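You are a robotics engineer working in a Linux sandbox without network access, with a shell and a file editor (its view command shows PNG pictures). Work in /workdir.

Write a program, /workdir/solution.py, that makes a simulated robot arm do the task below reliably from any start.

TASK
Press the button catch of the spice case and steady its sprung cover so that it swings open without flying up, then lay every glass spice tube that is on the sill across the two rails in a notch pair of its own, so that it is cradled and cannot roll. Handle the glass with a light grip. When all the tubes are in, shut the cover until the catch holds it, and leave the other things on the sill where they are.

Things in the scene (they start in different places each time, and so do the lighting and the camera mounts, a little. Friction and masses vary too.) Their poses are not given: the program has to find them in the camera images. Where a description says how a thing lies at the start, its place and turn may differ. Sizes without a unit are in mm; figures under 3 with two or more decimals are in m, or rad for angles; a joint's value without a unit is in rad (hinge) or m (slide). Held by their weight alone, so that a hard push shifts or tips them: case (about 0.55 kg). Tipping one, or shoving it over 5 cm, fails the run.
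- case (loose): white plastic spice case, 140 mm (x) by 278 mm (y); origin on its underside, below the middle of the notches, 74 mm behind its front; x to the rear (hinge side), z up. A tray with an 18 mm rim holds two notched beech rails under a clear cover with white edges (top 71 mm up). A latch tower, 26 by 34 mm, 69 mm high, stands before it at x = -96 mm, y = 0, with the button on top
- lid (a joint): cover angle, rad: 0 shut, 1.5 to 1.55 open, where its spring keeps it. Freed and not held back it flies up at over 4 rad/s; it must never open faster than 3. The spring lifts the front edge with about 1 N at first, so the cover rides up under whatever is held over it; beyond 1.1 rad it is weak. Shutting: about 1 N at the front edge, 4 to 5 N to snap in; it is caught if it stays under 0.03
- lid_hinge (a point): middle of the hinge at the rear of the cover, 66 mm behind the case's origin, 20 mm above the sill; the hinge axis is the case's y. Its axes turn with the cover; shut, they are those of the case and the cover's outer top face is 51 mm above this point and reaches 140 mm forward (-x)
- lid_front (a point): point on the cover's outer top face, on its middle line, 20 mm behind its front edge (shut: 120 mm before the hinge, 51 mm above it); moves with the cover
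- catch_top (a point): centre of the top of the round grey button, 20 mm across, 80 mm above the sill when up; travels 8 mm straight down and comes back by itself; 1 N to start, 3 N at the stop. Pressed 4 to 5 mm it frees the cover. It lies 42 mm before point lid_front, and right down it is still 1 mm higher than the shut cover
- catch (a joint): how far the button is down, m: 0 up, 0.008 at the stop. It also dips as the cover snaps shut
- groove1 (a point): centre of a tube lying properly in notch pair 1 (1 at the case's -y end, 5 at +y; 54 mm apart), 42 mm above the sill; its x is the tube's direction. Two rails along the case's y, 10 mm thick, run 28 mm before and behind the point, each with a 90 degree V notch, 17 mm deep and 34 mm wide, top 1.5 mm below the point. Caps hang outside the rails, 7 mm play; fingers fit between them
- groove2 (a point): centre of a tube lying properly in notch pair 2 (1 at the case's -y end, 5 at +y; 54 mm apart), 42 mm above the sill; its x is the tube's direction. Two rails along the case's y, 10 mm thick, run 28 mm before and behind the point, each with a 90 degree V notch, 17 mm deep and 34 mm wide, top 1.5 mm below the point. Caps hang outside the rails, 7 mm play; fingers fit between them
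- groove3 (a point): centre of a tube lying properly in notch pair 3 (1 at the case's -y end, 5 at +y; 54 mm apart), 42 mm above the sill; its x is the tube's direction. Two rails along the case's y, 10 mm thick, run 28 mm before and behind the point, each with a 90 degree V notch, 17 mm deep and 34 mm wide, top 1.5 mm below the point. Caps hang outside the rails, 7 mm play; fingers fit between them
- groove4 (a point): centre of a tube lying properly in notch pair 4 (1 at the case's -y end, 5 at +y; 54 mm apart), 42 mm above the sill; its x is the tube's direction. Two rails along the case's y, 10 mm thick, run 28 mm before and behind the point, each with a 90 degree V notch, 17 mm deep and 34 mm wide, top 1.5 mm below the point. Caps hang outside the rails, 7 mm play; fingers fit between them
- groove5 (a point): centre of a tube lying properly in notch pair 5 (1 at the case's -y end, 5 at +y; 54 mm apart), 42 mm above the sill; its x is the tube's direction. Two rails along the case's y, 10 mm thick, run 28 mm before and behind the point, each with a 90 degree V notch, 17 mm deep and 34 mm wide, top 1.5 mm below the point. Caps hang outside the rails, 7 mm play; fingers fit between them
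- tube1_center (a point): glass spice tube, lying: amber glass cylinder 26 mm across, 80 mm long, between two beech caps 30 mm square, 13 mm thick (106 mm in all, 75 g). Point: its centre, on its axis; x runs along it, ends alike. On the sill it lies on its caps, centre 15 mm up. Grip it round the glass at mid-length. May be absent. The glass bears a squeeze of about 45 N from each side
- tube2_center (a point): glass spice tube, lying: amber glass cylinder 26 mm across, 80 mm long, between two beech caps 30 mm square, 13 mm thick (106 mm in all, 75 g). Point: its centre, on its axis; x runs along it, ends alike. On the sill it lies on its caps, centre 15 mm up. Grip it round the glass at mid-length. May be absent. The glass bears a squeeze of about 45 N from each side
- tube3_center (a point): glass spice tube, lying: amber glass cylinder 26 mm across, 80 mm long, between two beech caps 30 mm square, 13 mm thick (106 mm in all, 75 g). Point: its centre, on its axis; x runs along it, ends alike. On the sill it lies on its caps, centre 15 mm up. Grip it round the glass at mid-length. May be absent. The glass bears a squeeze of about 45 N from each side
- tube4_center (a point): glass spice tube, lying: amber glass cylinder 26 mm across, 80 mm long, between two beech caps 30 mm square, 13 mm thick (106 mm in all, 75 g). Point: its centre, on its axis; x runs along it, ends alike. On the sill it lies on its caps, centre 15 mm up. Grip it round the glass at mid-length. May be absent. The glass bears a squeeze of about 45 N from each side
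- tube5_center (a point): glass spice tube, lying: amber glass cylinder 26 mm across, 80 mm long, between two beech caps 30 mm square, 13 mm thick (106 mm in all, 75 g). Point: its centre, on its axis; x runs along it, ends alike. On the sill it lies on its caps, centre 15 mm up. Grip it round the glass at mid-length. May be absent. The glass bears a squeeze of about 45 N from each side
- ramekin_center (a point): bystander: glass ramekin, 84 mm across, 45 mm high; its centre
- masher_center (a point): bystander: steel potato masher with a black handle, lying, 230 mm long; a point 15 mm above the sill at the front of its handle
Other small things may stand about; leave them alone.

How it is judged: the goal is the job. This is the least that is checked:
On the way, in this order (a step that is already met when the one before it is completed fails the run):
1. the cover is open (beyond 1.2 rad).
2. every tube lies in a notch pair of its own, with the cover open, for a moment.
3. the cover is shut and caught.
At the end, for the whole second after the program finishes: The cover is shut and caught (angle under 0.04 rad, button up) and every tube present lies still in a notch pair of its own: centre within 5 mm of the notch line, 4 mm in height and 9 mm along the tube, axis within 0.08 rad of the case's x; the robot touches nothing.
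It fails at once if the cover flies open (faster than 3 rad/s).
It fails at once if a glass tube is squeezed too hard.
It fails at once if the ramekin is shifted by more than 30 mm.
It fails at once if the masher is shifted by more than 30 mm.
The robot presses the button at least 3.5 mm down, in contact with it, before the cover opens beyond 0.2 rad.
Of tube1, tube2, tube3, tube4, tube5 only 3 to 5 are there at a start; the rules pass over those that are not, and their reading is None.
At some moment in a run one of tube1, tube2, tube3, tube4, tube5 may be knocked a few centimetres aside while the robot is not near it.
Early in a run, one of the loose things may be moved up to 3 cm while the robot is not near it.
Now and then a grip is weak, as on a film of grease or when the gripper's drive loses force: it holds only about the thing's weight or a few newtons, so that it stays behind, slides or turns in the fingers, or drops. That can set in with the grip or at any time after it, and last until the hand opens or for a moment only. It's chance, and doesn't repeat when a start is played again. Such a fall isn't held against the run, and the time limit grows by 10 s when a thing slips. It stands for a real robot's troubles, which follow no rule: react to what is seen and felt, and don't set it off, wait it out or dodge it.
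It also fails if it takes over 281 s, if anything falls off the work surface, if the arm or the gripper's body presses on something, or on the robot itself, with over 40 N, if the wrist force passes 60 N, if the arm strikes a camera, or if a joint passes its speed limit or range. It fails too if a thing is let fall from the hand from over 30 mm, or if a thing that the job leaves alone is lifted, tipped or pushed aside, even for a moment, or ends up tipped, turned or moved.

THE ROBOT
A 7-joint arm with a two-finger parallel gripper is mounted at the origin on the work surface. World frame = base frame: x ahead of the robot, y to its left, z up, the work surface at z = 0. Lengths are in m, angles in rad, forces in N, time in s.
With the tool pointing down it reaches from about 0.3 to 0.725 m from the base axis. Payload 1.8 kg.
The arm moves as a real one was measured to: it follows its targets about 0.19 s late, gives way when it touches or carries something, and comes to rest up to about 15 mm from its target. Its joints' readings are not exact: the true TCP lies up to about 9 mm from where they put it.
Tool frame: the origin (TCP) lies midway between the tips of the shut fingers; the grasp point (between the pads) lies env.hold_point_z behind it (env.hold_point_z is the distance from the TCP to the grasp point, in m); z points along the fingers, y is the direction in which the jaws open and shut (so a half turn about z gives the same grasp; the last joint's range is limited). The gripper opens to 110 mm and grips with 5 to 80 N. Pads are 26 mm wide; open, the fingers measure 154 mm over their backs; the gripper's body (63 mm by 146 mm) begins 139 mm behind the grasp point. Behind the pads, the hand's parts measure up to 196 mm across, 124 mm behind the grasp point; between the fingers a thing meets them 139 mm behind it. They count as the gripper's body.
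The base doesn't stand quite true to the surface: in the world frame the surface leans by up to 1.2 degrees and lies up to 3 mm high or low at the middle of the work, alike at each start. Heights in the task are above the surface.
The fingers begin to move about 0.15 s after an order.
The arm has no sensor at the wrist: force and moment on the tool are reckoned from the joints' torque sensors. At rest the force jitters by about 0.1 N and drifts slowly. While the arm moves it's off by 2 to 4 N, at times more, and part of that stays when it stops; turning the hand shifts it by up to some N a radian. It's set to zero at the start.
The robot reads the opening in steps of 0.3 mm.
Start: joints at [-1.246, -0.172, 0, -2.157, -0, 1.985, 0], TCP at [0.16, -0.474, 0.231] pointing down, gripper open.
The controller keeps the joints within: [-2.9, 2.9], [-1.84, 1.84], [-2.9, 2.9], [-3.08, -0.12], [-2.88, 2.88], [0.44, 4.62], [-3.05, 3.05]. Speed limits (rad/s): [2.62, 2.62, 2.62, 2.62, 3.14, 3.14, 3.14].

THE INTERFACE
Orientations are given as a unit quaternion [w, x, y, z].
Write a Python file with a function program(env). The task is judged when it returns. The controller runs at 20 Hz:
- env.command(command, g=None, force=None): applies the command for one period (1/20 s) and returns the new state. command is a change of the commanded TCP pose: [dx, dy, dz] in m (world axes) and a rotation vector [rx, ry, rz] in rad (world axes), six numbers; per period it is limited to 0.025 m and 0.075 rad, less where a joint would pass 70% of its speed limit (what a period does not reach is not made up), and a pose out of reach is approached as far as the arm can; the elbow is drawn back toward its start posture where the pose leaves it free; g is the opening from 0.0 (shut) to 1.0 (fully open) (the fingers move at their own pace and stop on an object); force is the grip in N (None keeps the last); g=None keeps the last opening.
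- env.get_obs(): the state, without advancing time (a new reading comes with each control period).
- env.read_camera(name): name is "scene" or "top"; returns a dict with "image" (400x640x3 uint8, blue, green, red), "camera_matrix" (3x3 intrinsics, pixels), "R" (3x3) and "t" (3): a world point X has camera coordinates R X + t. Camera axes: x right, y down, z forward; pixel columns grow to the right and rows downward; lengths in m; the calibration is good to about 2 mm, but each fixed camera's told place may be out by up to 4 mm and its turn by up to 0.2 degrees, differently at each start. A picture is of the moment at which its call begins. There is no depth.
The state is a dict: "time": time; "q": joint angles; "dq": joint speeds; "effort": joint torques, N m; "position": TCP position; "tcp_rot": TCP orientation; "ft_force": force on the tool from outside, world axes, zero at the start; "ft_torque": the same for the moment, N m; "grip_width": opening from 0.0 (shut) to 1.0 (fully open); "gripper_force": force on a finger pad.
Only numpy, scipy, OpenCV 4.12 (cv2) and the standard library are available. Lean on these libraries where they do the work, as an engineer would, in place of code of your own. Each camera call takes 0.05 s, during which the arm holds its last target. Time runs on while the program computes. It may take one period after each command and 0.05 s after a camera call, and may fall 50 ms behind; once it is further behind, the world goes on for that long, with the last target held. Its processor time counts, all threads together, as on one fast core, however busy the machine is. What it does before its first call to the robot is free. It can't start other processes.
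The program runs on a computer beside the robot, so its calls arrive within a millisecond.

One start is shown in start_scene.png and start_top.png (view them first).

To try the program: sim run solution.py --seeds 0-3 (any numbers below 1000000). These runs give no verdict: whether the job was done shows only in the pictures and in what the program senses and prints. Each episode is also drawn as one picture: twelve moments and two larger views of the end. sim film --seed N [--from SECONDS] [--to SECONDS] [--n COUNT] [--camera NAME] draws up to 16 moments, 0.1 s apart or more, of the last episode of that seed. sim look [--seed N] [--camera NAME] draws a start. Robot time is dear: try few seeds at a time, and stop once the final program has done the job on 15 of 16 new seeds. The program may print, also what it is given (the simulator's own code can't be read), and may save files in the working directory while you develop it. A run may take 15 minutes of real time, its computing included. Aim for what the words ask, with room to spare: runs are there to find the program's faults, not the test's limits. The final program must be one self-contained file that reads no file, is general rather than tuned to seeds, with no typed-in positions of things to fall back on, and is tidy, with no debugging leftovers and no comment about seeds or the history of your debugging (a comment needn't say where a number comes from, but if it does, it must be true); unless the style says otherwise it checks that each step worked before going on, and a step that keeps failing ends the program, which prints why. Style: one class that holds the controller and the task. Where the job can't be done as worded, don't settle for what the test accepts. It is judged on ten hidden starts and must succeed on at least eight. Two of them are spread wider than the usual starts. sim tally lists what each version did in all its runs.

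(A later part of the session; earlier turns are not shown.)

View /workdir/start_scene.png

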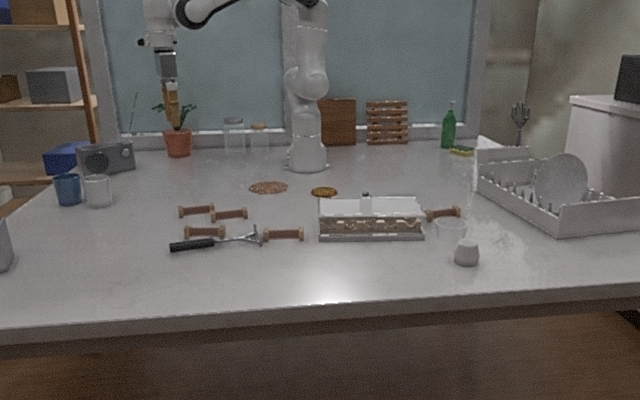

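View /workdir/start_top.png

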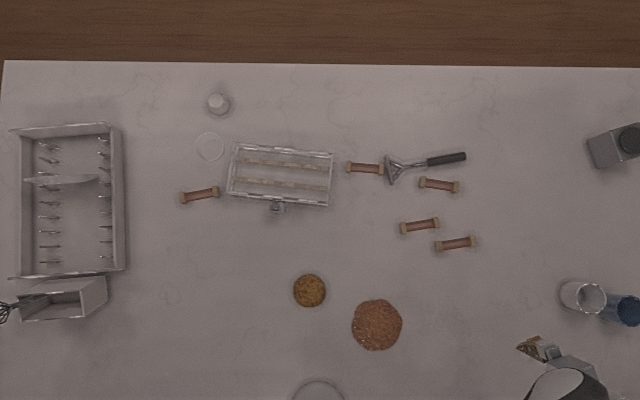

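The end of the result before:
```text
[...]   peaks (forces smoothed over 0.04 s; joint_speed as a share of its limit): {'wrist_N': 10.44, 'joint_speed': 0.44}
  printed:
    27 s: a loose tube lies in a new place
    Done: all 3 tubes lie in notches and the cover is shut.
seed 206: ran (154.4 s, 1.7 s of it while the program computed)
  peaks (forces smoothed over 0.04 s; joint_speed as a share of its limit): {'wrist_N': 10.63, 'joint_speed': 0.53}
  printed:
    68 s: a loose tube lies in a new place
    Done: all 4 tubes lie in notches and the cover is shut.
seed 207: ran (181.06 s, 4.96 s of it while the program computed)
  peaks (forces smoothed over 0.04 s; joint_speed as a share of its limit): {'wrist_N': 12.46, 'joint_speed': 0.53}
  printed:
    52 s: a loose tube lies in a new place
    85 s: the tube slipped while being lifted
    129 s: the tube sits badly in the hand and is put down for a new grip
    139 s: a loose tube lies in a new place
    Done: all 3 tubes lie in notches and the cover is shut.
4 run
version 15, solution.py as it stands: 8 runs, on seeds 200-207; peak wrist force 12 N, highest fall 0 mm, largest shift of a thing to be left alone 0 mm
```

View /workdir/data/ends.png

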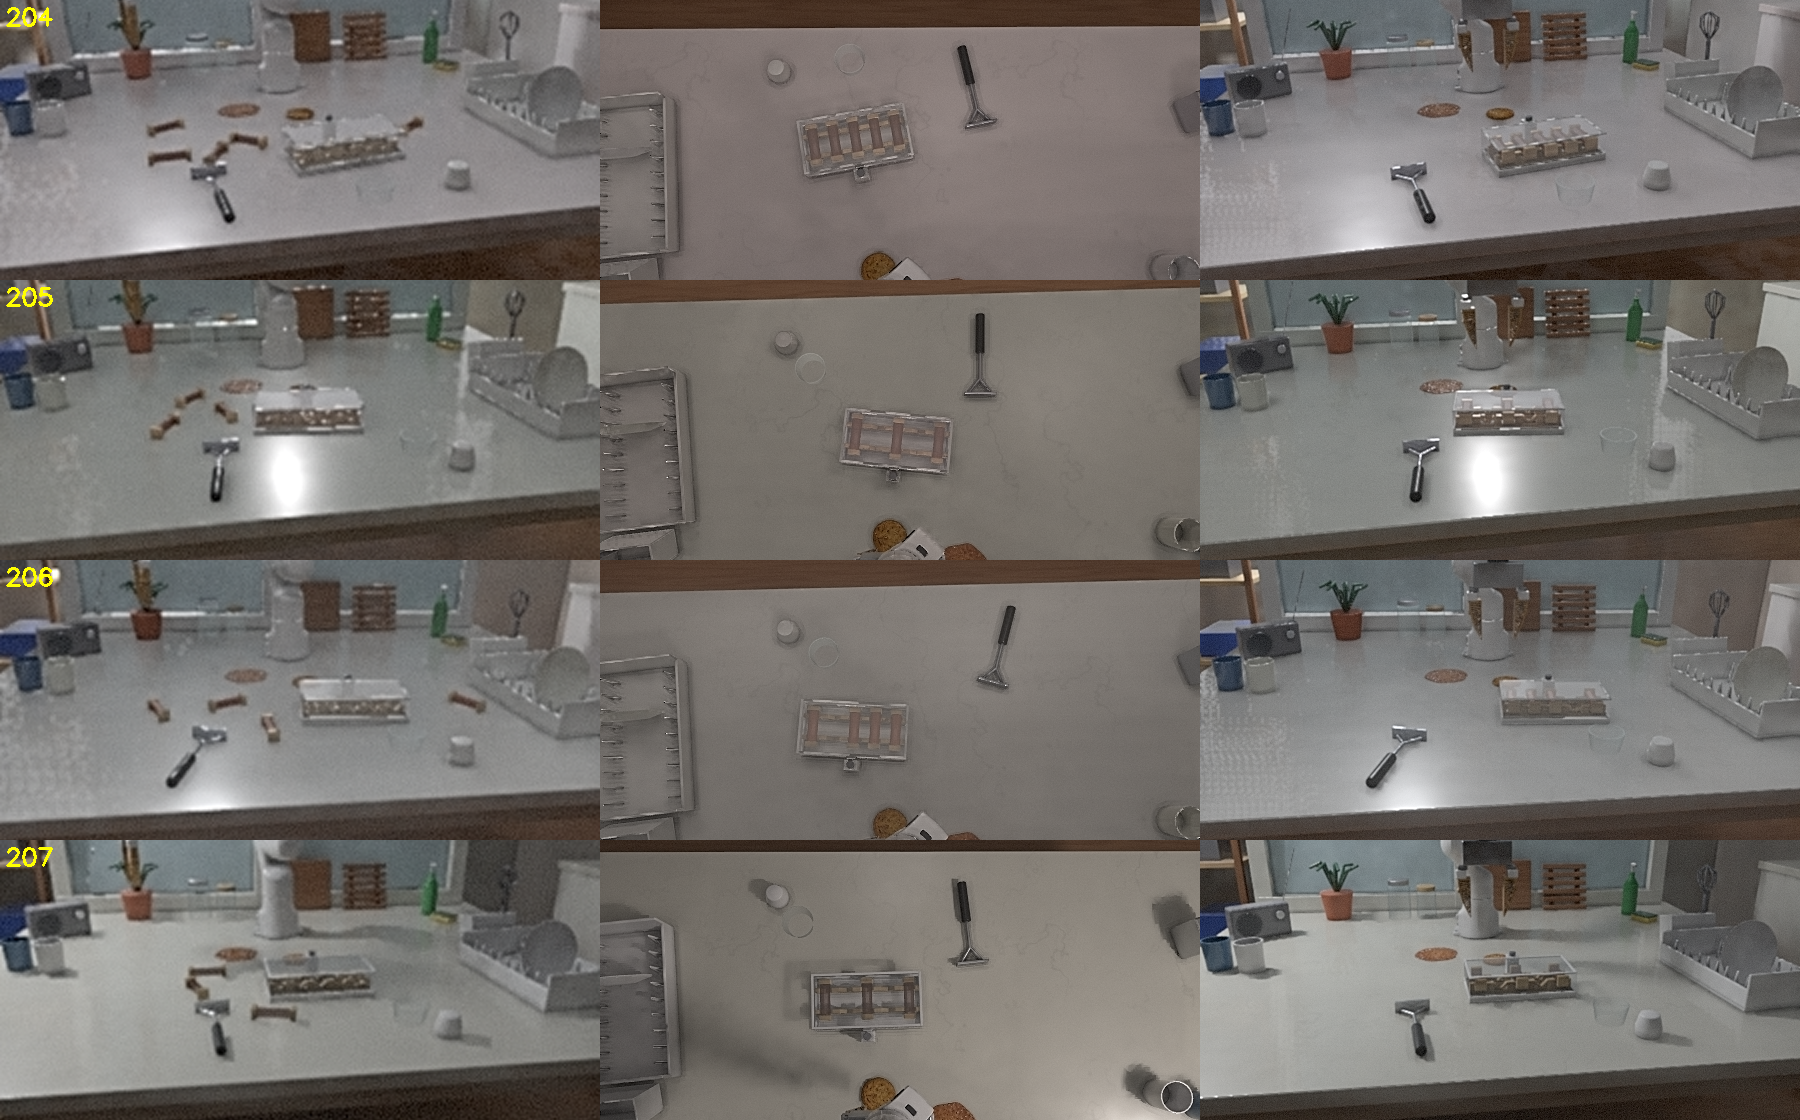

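```bash
cd /workdir && sim run solution.py --seeds 208-211 | grep -v drawn; python3 dev/ends.py 208 209 210 211; sim tally | tail -1; sim film --seed 204 --from 32 --to 42 --n 16 --camera scene
```

View /workdir/data/ends.png

```text
seed 208: ran (49.9 s, 0.9 s of it while the program computed)
  peaks (forces smoothed over 0.04 s; joint_speed as a share of its limit): {'wrist_N': 8.11, 'joint_speed': 0.42}
  printed:
    Stopped: only 3 of 4 tubes are to be seen.
seed 209: ran (183.91 s, 3.51 s of it while the program computed)
  peaks (forces smoothed over 0.04 s; joint_speed as a share of its limit): {'wrist_N': 10.26, 'joint_speed': 0.53}
  printed:
    Done: all 5 tubes lie in notches and the cover is shut.
seed 210: ran (175.92 s, 2.23 s of it while the program computed)
  peaks (forces smoothed over 0.04 s; joint_speed as a share of its limit): {'wrist_N': 10.68, 'joint_speed': 0.5}
  printed:
    Done: all 5 tubes lie in notches and the cover is shut.
seed 211: ran (131.92 s, 1.67 s of it while the program computed)
  peaks (forces smoothed over 0.04 s; joint_speed as a share of its limit): {'wrist_N': 11.78, 'joint_speed': 0.52}
  printed:
    46 s: a loose tube lies in a new place
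    Done: all 3 tubes lie in notches and the cover is shut.
4 run
version 15, solution.py as it stands: 12 runs, on seeds 200-211; peak wrist force 12 N, highest fall 0 mm, largest shift of a thing to be left alone 4 mm
picture: /workdir/pics/part_2_204.png
```

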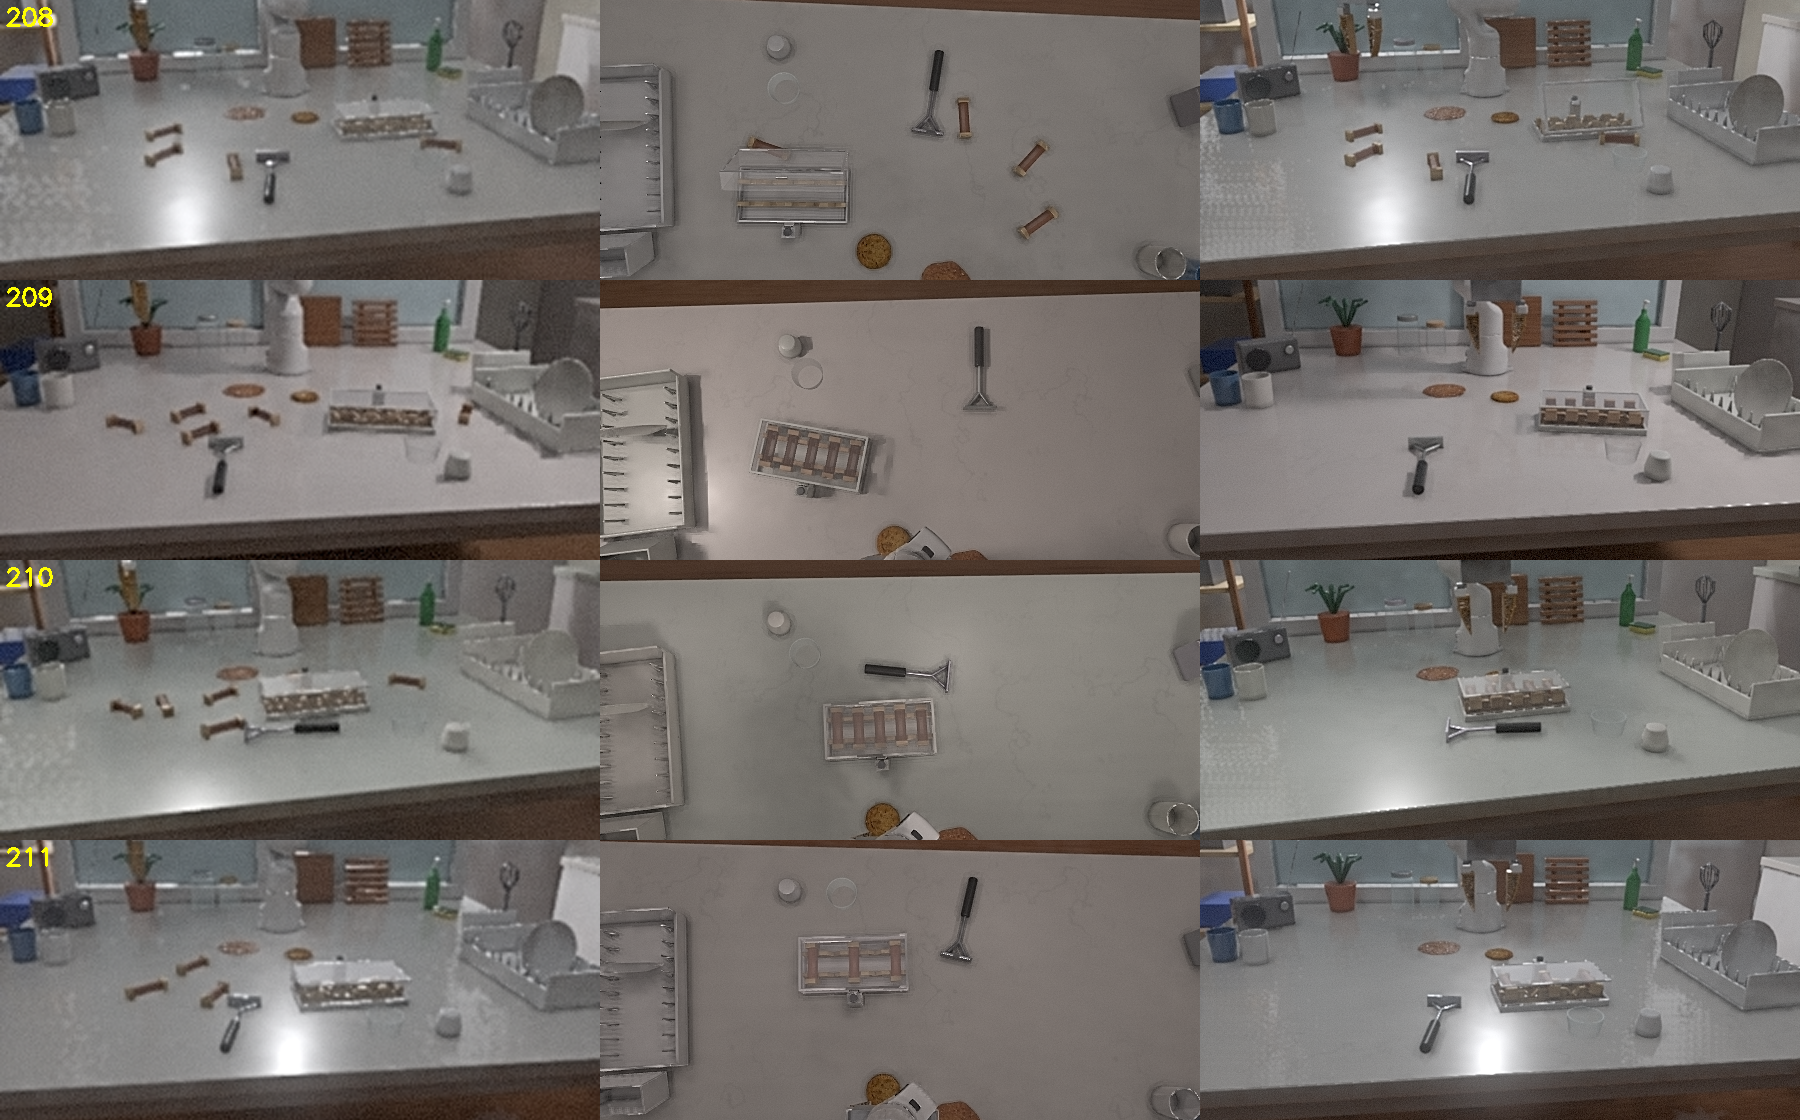

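```bash
cd /workdir && sim film --seed 208 --from 20 --to 49 --n 16 --camera top; sim film --seed 210 --n 16 --camera top; sim film --seed 209 --n 16 --camera top; ls -t pics | head -4
```

View /workdir/pics/part_2_204.png

```text
picture: /workdir/pics/part_3_208.png
picture: /workdir/pics/part_4_210.png
picture: /workdir/pics/part_5_209.png
part_5_209.png
part_4_210.png
part_3_208.png
part_2_204.png
```

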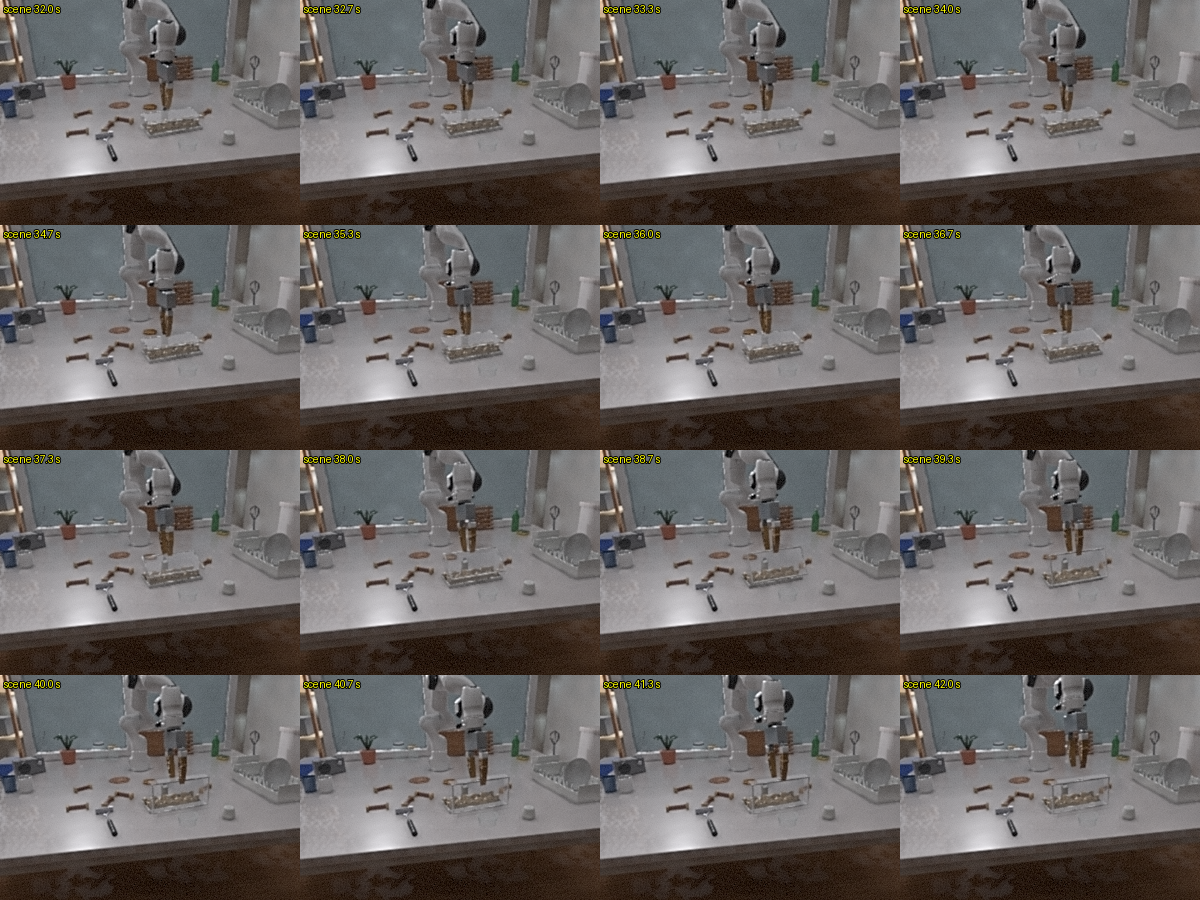

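View /workdir/pics/part_3_208.png

View /workdir/pics/part_4_210.png

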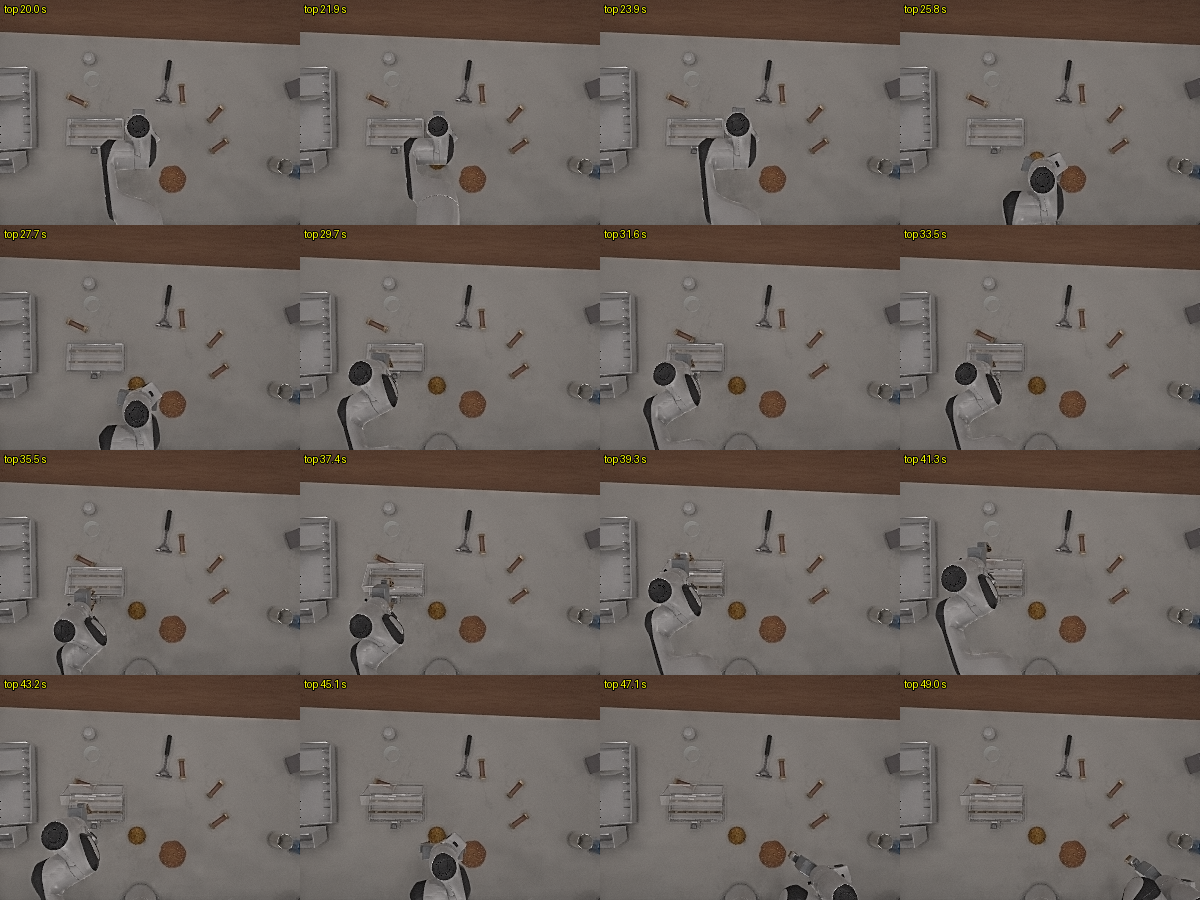

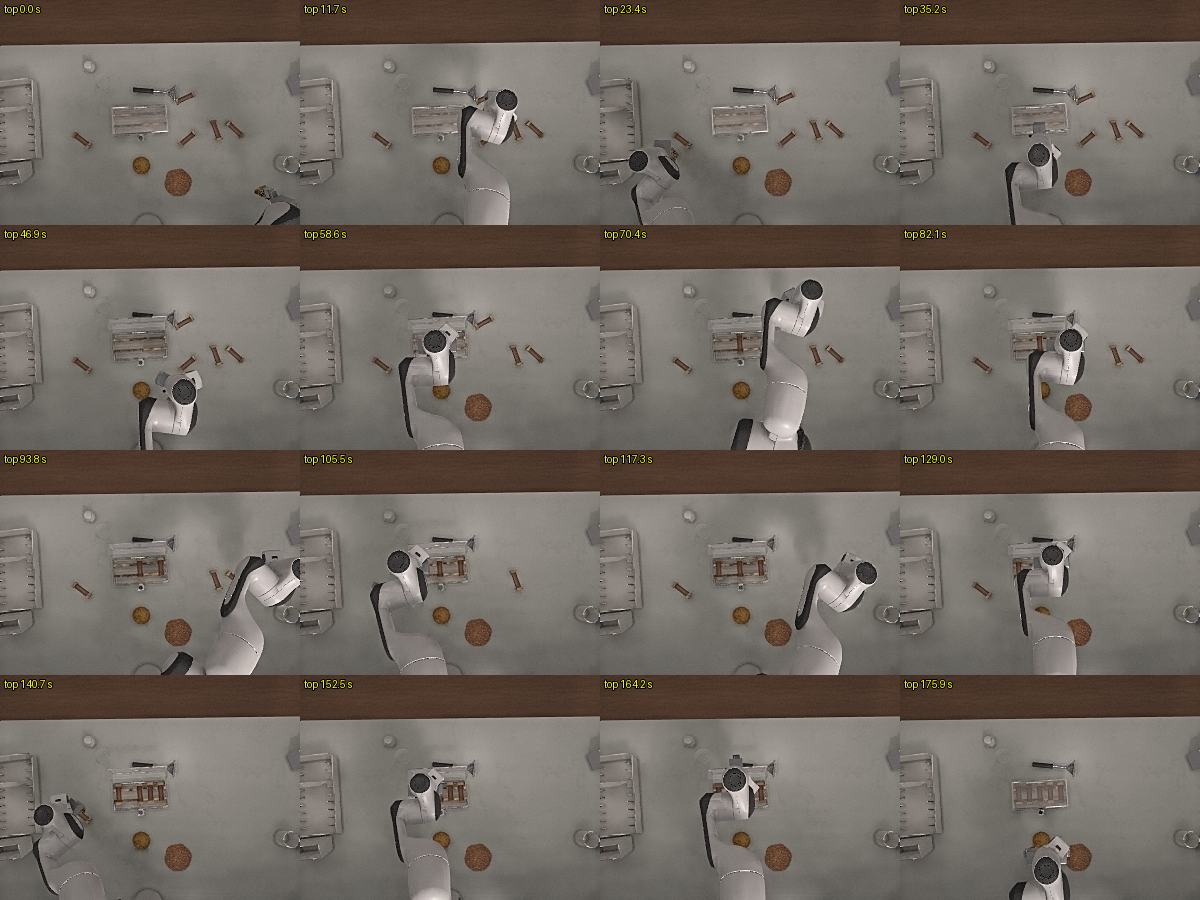

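```bash
cd /workdir && for t in "0 46.5" "65 85" "175 175.8"; do set -- $t; sim film --seed 210 --from $1 --to $2 --n 2 --camera top; done; sim film --seed 210 --from 68 --to 78 --n 16 --camera scene; python3 - <<'E'
import cv2,glob,numpy as np
for f in sorted(glob.glob('pics/part_*_210.png')):print(f,cv2.imread(f).shape)
E
```

```text
picture: /workdir/pics/part_6_210.png
picture: /workdir/pics/part_7_210.png
picture: /workdir/pics/part_8_210.png
picture: /workdir/pics/part_9_210.png
pics/part_4_210.png (900, 1200, 3)
pics/part_6_210.png (450, 1200, 3)
pics/part_7_210.png (450, 1200, 3)
pics/part_8_210.png (450, 1200, 3)
pics/part_9_210.png (900, 1200, 3)
```

```bash
cd /workdir && python3 - <<'E'
import cv2,numpy as np
o=[]
for n in (6,7,8):
    im=cv2.imread(f'pics/part_{n}_210.png')
    for k in (0,1):
        c=im[150:250,600*k+250:600*k+400];o.append(cv2.resize(c,None,fx=4,fy=4,interpolation=cv2.INTER_CUBIC))
cv2.imwrite('data/b.png',cv2.convertScaleAbs(np.vstack([np.hstack(o[:3]),np.hstack(o[3:])]),alpha=1.3))
E
```

View /workdir/data/b.png

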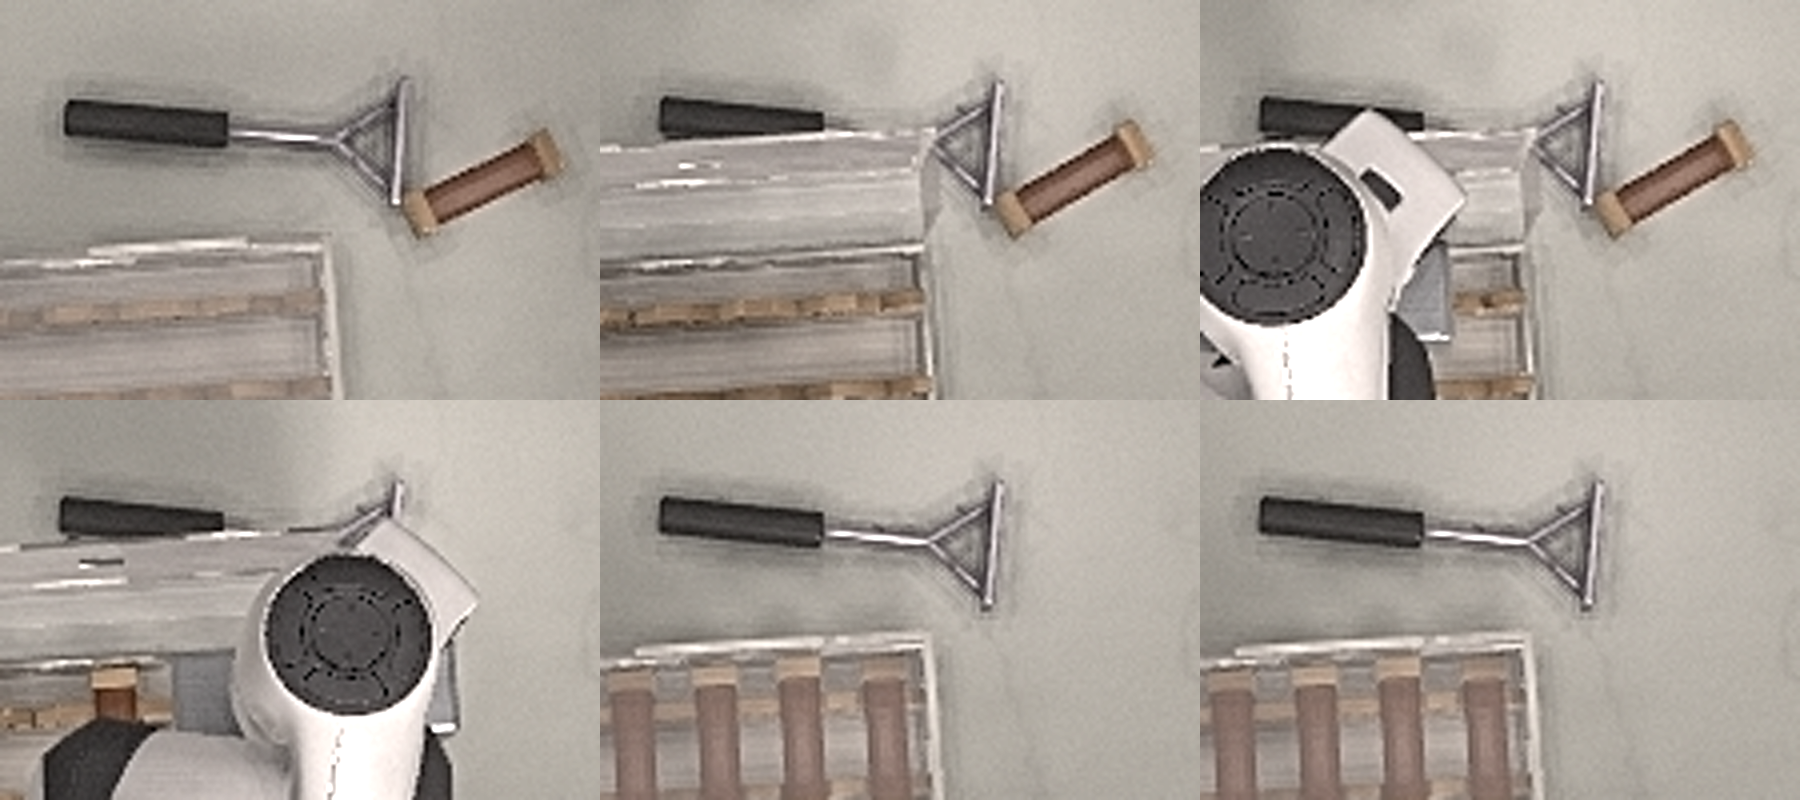

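```bash
cd /workdir && for t in "5 9" "15 18" "22 26" "30 35"; do set -- $t; sim film --seed 210 --from $1 --to $2 --n 2 --camera top; done; python3 - <<'E'
import cv2,numpy as np
o=[]
for n in (10,11,12,13):
    im=cv2.imread(f'pics/part_{n}_210.png')
    for k in (0,1):
        c=im[150:250,600*k+250:600*k+400];c=cv2.resize(c,None,fx=3,fy=3,interpolation=cv2.INTER_CUBIC);c[:20,:120]=im[:20,600*k:600*k+120];c[20:,48]=(0,0,255);c[20:,420]=(0,0,255);o.append(c)
cv2.imwrite('data/b.png',cv2.convertScaleAbs(np.vstack([np.hstack(o[:4]),np.hstack(o[4:])]),alpha=1.3))
E
```

View /workdir/data/b.png

```text
picture: /workdir/pics/part_10_210.png
picture: /workdir/pics/part_11_210.png
picture: /workdir/pics/part_12_210.png
picture: /workdir/pics/part_13_210.png
```

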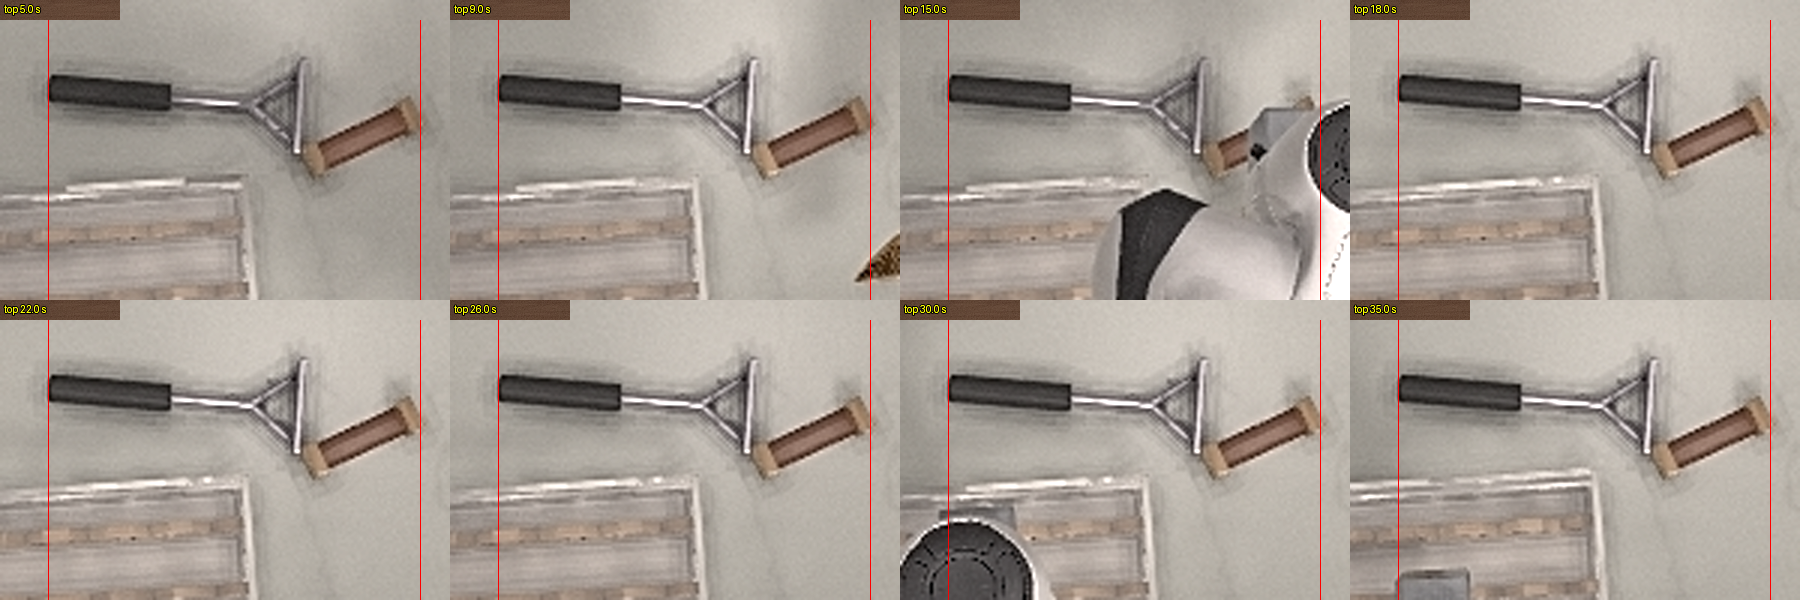

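```bash
cd /workdir && cp solution.py dev/v15.py && PYTHONPATH=dev python3 - <<'E'
from ed import *
rep('"""The cover rests shut or wide open: the angle at which its edges lie on thin lines."""',
    '"""The cover rests shut, open or on a tube: the angle at which its edges lie on thin lines."""')
rep("np.r_[0, np.arange(1.24, 1.56, .02)]","np.r_[0, np.arange(.7, 1.57, .02)]")
rep("""        raise RuntimeError(f'only {len(self.tubes)} of {self.tube_count} tubes are to be seen')
""","""        if self.cover < .2:         # an open cover may hide a tube that lies behind it
            raise RuntimeError(f'only {len(self.tubes)} of {self.tube_count} tubes are to be seen')
""")
rep("""            if self.cover > 1.2:
                return
        raise RuntimeError('the cover does not open')""","""            if self.cover > .2:
                return
        raise RuntimeError('the cover does not open')""")
between("    def clear_cover_side(self):","        for _ in range(4):\n            tube = next",'''    def hemmed_in(self, tube, margin):
        """Whether the open cover strikes a tube on the sill or leaves the hand no room to take it."""
        if tube[2] > CAP_HALF + .002:
            return False
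        above = np.vstack([self.tube_points(tube) + (0, 0, z) for z in (0, .03, .08)])
        if self.clearance(above, [self.cover_box(COVER_OPEN)]) < margin + .002:
            return True
        room = self.plan_grasp(tube, COVER_OPEN).room
        return room < margin and self.plan_grasp(tube, 0).room > room + .002

    def clear_cover_side(self):
        """While the cover is shut, move away any tube that it would hem in."""
''')
rep("tube = next(filter(hemmed_in, self.loose), None)","tube = next((tube for tube in self.loose if self.hemmed_in(tube, .004)), None)")
rep('''        """Move one tube after another, looking each time whether it ended up in its notches."""
        failures = 0
        while self.loose:
            if self.cover < 1.2:
                raise RuntimeError('the cover has not stayed open')
''','''        """Move one tube after another, looking each time whether it ended up in its notches.

        Breaks off if a tube has got behind the cover, where it can only be taken with that shut.
        """
        failures = 0
        while len(self.filled) < self.tube_count:
            if (self.cover < 1.2 or len(self.filled) + len(self.loose) < self.tube_count
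                    or any(self.hemmed_in(tube, 0) for tube in self.loose)):
                self.report('the cover is blocked, or hides or hems in a tube, and is shut again')
                return
''')
between("        self.open_cover()\n        self.stow_tubes()","\n\ndef program",'''        for _ in range(2):
            self.open_cover()
            self.stow_tubes()
            self.shut_cover()
            if len(self.filled) == self.tube_count:
                print(f'Done: all {self.tube_count} tubes lie in notches and the cover is shut.')
                return
        raise RuntimeError('the cover is shut, but not every tube is seen to lie in its notches')
''')
save()
E
export OMP_NUM_THREADS=1; python3 dev/t9.py 2>&1 | grep -o "cover.*\]" | sort | awk '{print $2}' | uniq -c;  python3 dev/t9.py 2>&1 | grep -o "cover 0.*\]"; sed -n '/def open_cover/,/def shut_cover/p' solution.py
```

```text
     22 0.00
      2 0.82
      1 1.10
      1 1.12
      1 1.16
     15 1.54
     57 1.56
cover 0.00 [0.091 0.073]
cover 0.00 [0.09  0.071]
cover 0.00 [0.077 0.065]
cover 0.00 [0.084 0.065]
cover 0.00 [0.101 0.082]
cover 0.00 [0.106 0.075]
cover 0.00 [0.081 0.072]
cover 0.00 [0.08 0.06]
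cover 0.00 [0.082 0.065]
cover 0.00 [0.094 0.085]
cover 0.00 [0.095 0.068]
cover 0.00 [0.08 0.07]
cover 0.00 [0.071 0.069]
cover 0.00 [0.086 0.081]
cover 0.00 [0.086 0.084]
cover 0.00 [0.09  0.085]
cover 0.00 [0.086 0.076]
cover 0.00 [0.082 0.082]
cover 0.82 [0.082 0.083]
cover 0.82 [0.084 0.085]
cover 0.00 [0.078 0.076]
cover 0.00 [0.099 0.068]
cover 0.00 [0.1   0.065]
cover 0.00 [0.091 0.082]
    def open_cover(self):
        """Press the button with the near finger and let the cover ride up under the far one."""
        width = HINGE[0] - STEADY_RADIUS - BUTTON[0] - .001
        for attempt in range(4):
            self.clear_cover_side()
            # The far finger hangs a little low, so that the freed cover has hardly any run-up.
            self.opening = width
            press = self.steadying_pose(0, width, -.03)
            self.travel(np.r_[press[:2], TRAVEL_Z, press[3:]])
            self.settle(.003)
            tubes = [self.tube_points(tube) for tube in self.loose
                     if self.clearance(tube[None, :3], [self.cover_box(COVER_OPEN)]) < .13]
            if attempt == 0 and self.has_moved([np.vstack(self.rail_solids(self.case))] + tubes):
                self.look()
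                continue
            self.rise(BUTTON[2] + .009, .06)
            self.settle()
            self.lower(BUTTON[2] - .016, .01, 3, .007)
            # Turn about the pressing fingertip, so that the cover clears the catch first.
            pivot = np.r_[to_sill(self.pose, (0, -width / 2, 0)), press[3:]]
            for share in self.ease(1):
                pivot[4] = press[4] + share * (.2 - press[4])
                self.step(np.r_[to_sill(pivot, (0, width / 2, 0)), pivot[3:]])
            self.move(self.steadying_pose(.15, width, .2), .04)
            for angle in .15 + (1.56 - .15) * self.ease(4.5):
                self.opening = np.interp(angle, (.2, .6), (width, .1))
                gap = np.interp(angle, (1.3, 1.56), (0, .01))
                self.step(self.steadying_pose(angle, self.opening, .2, gap))
            self.wait(.3)
            self.rise(OVER_COVER_Z, .15)
            self.move(np.r_[to_sill(self.case, (-.08, 0, OVER_COVER_Z)), self.pose[3], 0, 0])
            self.look()
            if self.cover > .2:
                return
        raise RuntimeError('the cover does not open')

    def shut_cover(self):
```

```bash
cd /workdir && python3 - <<'E'
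import pickle,glob,numpy as np
np.set_printoptions(precision=2,suppress=True,linewidth=220)
for fn in sorted(glob.glob('data/run_*')):
    D=pickle.load(open(fn,'rb'));L=[l for l in D['log'] if l['top'] and l['top'][-2:]==['open_cover','step'] or (l['top'] and l['top'][-1]=='open_cover')]
    f=np.array([l['gripper_force'] for l in L])[-92:]
    print(fn[9:16],len(L),f[::4])
    F=np.array([l['gripper_force'] for l in D['log'] if l['top'][:2]==['look','travel'] or l['top'][:3]==['open_cover','look','travel']]);print('   free air max',F.max() if len(F) else None)
E
```

```text
0.00077 114 [1.21 0.86 0.78 0.76 0.77 0.69 0.46 0.37 0.27 0.23 0.2  0.18 0.36 0.32 0.27 0.23 0.18 0.14 0.03 0.02 0.   0.   0.  ]
   free air max 0.0
0.00131 114 [1.21 1.27 0.75 0.72 0.74 0.6  0.46 0.38 0.28 0.23 0.21 0.19 0.31 0.28 0.25 0.22 0.17 0.15 0.04 0.02 0.01 0.   0.  ]
   free air max 0.0
0.00315 114 [0.93 0.8  0.84 0.78 0.79 0.6  0.45 0.34 0.27 0.22 0.2  0.18 0.36 0.33 0.27 0.22 0.17 0.13 0.03 0.02 0.   0.   0.  ]
   free air max 0.0
0.00350 114 [0.81 0.78 0.76 0.76 0.75 0.57 0.46 0.37 0.27 0.22 0.2  0.18 0.32 0.28 0.24 0.2  0.19 0.14 0.03 0.02 0.   0.   0.  ]
   free air max 0.0
0.00993 114 [1.11 0.84 0.81 0.9  0.81 0.73 0.63 0.54 0.44 0.37 0.21 0.18 0.33 0.25 0.23 0.21 0.18 0.15 0.05 0.02 0.01 0.   0.  ]
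   free air max 0.0
0.01102 114 [1.22 1.16 0.71 0.71 0.73 0.56 0.45 0.37 0.28 0.24 0.21 0.19 0.31 0.27 0.25 0.22 0.18 0.13 0.03 0.02 0.01 0.   0.  ]
   free air max 0.0
0.01156 114 [1.26 0.93 0.77 0.77 0.78 0.67 0.48 0.39 0.29 0.25 0.2  0.18 0.37 0.3  0.26 0.22 0.17 0.13 0.03 0.03 0.01 0.   0.  ]
   free air max 0.0
0.01164 114 [1.04 1.01 0.71 0.72 0.74 0.72 0.47 0.35 0.3  0.25 0.21 0.19 0.34 0.3  0.25 0.21 0.16 0.13 0.04 0.02 0.   0.   0.  ]
   free air max 0.0
0.01283 114 [0.78 0.8  0.81 0.78 0.79 0.61 0.47 0.37 0.26 0.22 0.2  0.17 0.37 0.29 0.25 0.21 0.16 0.14 0.03 0.02 0.   0.   0.  ]
   free air max 0.0
0.01778 114 [1.22 0.67 0.67 0.73 0.71 0.57 0.52 0.48 0.46 0.44 0.21 0.2  0.32 0.3  0.27 0.23 0.19 0.15 0.05 0.04 0.02 0.01 0.01]
   free air max 0.0
0.02250 114 [0.66 0.8  0.82 0.77 0.79 0.75 0.48 0.4  0.28 0.24 0.2  0.18 0.37 0.3  0.27 0.23 0.18 0.13 0.03 0.02 0.   0.   0.  ]
   free air max 0.0
0.03022 114 [1.23 1.06 0.74 0.72 0.75 0.64 0.46 0.38 0.28 0.24 0.21 0.19 0.37 0.31 0.26 0.22 0.17 0.14 0.04 0.02 0.   0.   0.  ]
   free air max 0.0
```

```bash
cd /workdir && PYTHONPATH=dev python3 - <<'E'
from ed import *
rep('"""The cover rests shut, open or on a tube: the angle at which its edges lie on thin lines."""',
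    '''"""The angle at which the cover's edges lie on thin lines.

        A cover that was felt to rise may have stopped on a tube; any other is shut or wide open.
        """''')
rep("""        angles, scores = np.r_[0, np.arange(.7, 1.57, .02)], 0
""","""        angles, scores = np.arange(.7, 1.57, .02), 0
        if self.cover < .2:
            angles = np.r_[0, angles[angles > 1.23]]
""")
rep("""        scores[0] *= .7         # the shut outline always finds some lines in the case beneath it
""","""        scores[angles == 0] *= .7       # the shut outline always finds some lines in the case
""")
rep("""                self.step(self.steadying_pose(angle, self.opening, .2, gap))
""","""                self.step(self.steadying_pose(angle, self.opening, .2, gap))
                if self.pad_force > .1:
                    self.cover = angle
""")
rep("""            room = self.clearance(np.vstack([points + (0, 0, z) for z in (0, .02, .05, .09, .14)]), near)
""","""            way_down = np.vstack([points + (0, 0, z) for z in (0, .02, .05, .09, .14)])
            room = self.clearance(way_down, near)
""")
save()
E
sim run solution.py --seeds 208; sim tally | tail -1
```

```text
seed 208: ran (72.14 s, 1.44 s of it while the program computed)
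  peaks (forces smoothed over 0.04 s; joint_speed as a share of its limit): {'wrist_N': 30.37, 'joint_speed': 0.42}
  printed:
    48 s: the cover is blocked, or hides or hems in a tube, and is shut again
    71 s: a loose tube lies in a new place
    Stopped: the cover is not shut.
seed 208 drawn, picture: /workdir/pics/film_42_208.png
1 run
version 16, solution.py as it stands: 1 runs, on seeds 208; peak wrist force 30 N, highest fall 0 mm, largest shift of a thing to be left alone 0 mm
```

```bash
cd /workdir && sim film --seed 208 --from 48 --to 72 --n 16 --camera scene; sim film --seed 208 --from 47.5 --to 72 --n 2 --camera top; ls -t pics | head -3; sed -n '/def shut_cover/,/# ----/p' solution.py
```

View /workdir/pics/film_42_208.png

```text
picture: /workdir/pics/part_14_208.png
picture: /workdir/pics/part_15_208.png
part_15_208.png
part_14_208.png
film_42_208.png
    def shut_cover(self):
        """Draw the cover down with the far finger, snap it in and feel whether it stays."""
        self.opening = .1
        start = self.steadying_pose(1.56, self.opening, .2, .014)
        self.travel(np.r_[to_sill(self.case, (-.08, 0, OVER_COVER_Z)), start[3:]])
        self.move(np.r_[start[:2], OVER_COVER_Z, start[3:]], .25)
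        self.settle(.003)
        self.move(start, .1)
        for angle in 1.56 + (.1 - 1.56) * self.ease(4.5):
            self.step(self.steadying_pose(angle, self.opening, np.interp(angle, (.2, .8), (0, .2)),
                                          np.interp(angle, (1.3, 1.56), (0, .014))))
        # The last stretch follows the cover's arc as well, or the finger would drag the case.
        slant, ajar = -rotation(self.case)[:2, 0] * COVER_HEIGHT / STEADY_RADIUS, self.pose
        for force in (5, 7, 10):
            self.lower(HINGE[2] + COVER_HEIGHT - .015, .015, force, .02, slant)
            self.move(ajar, .025)
            self.wait(.5)
            if self.pad_force < .1:
                break
        else:
            raise RuntimeError('the catch does not hold the cover')
        self.rise(TRAVEL_Z, .1)
        self.cover = 0.
        self.look()
        if self.cover > .2:
            raise RuntimeError('the cover is not shut')

    # ------------------------------------------------------------------ the tubes
```

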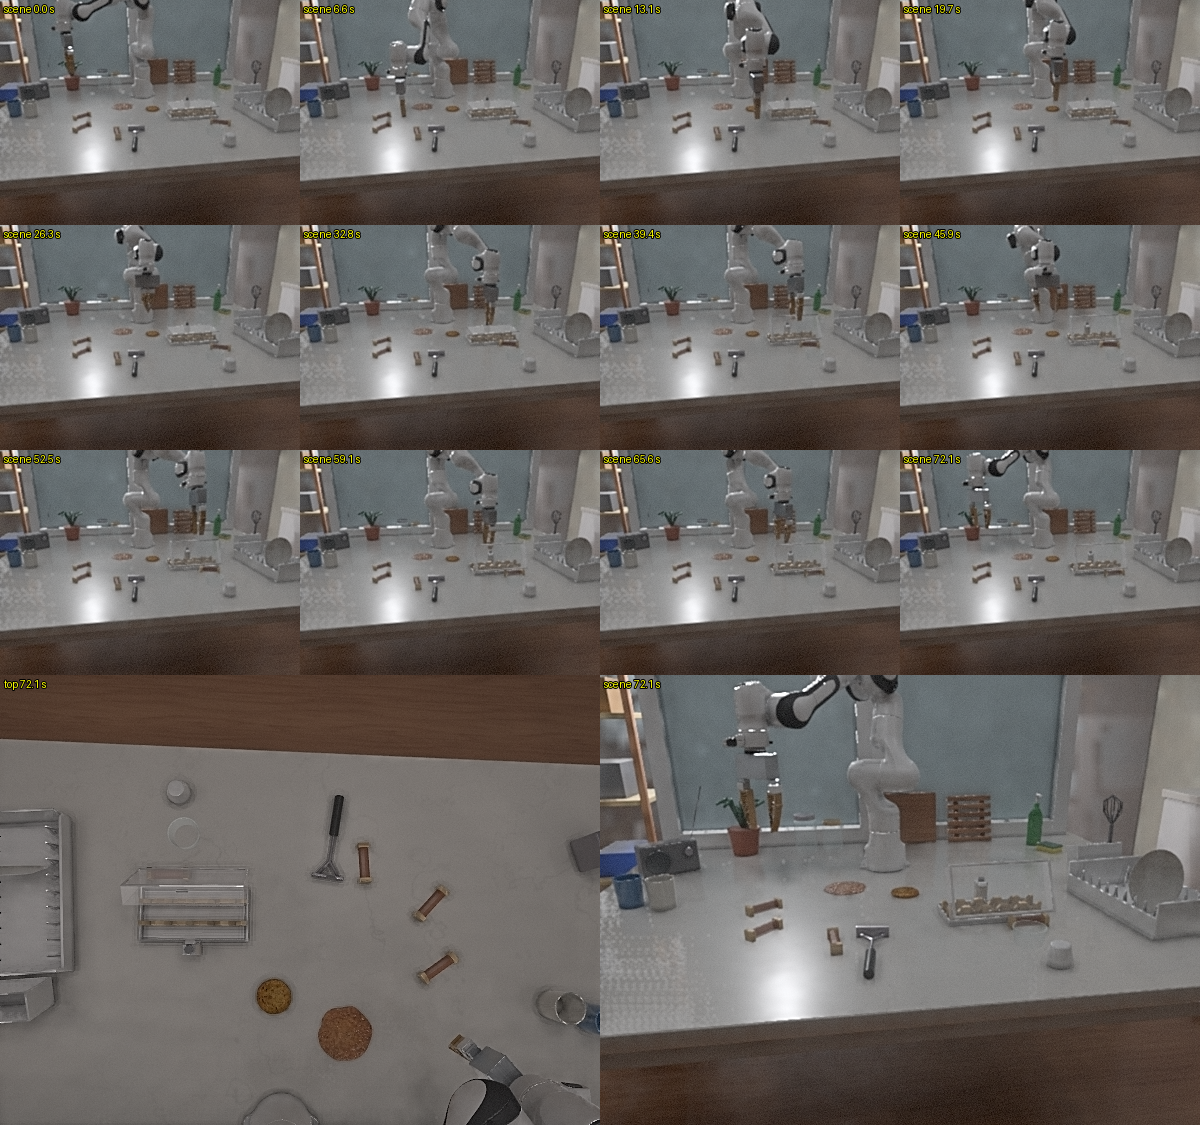

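View /workdir/pics/part_14_208.png

View /workdir/pics/part_15_208.png

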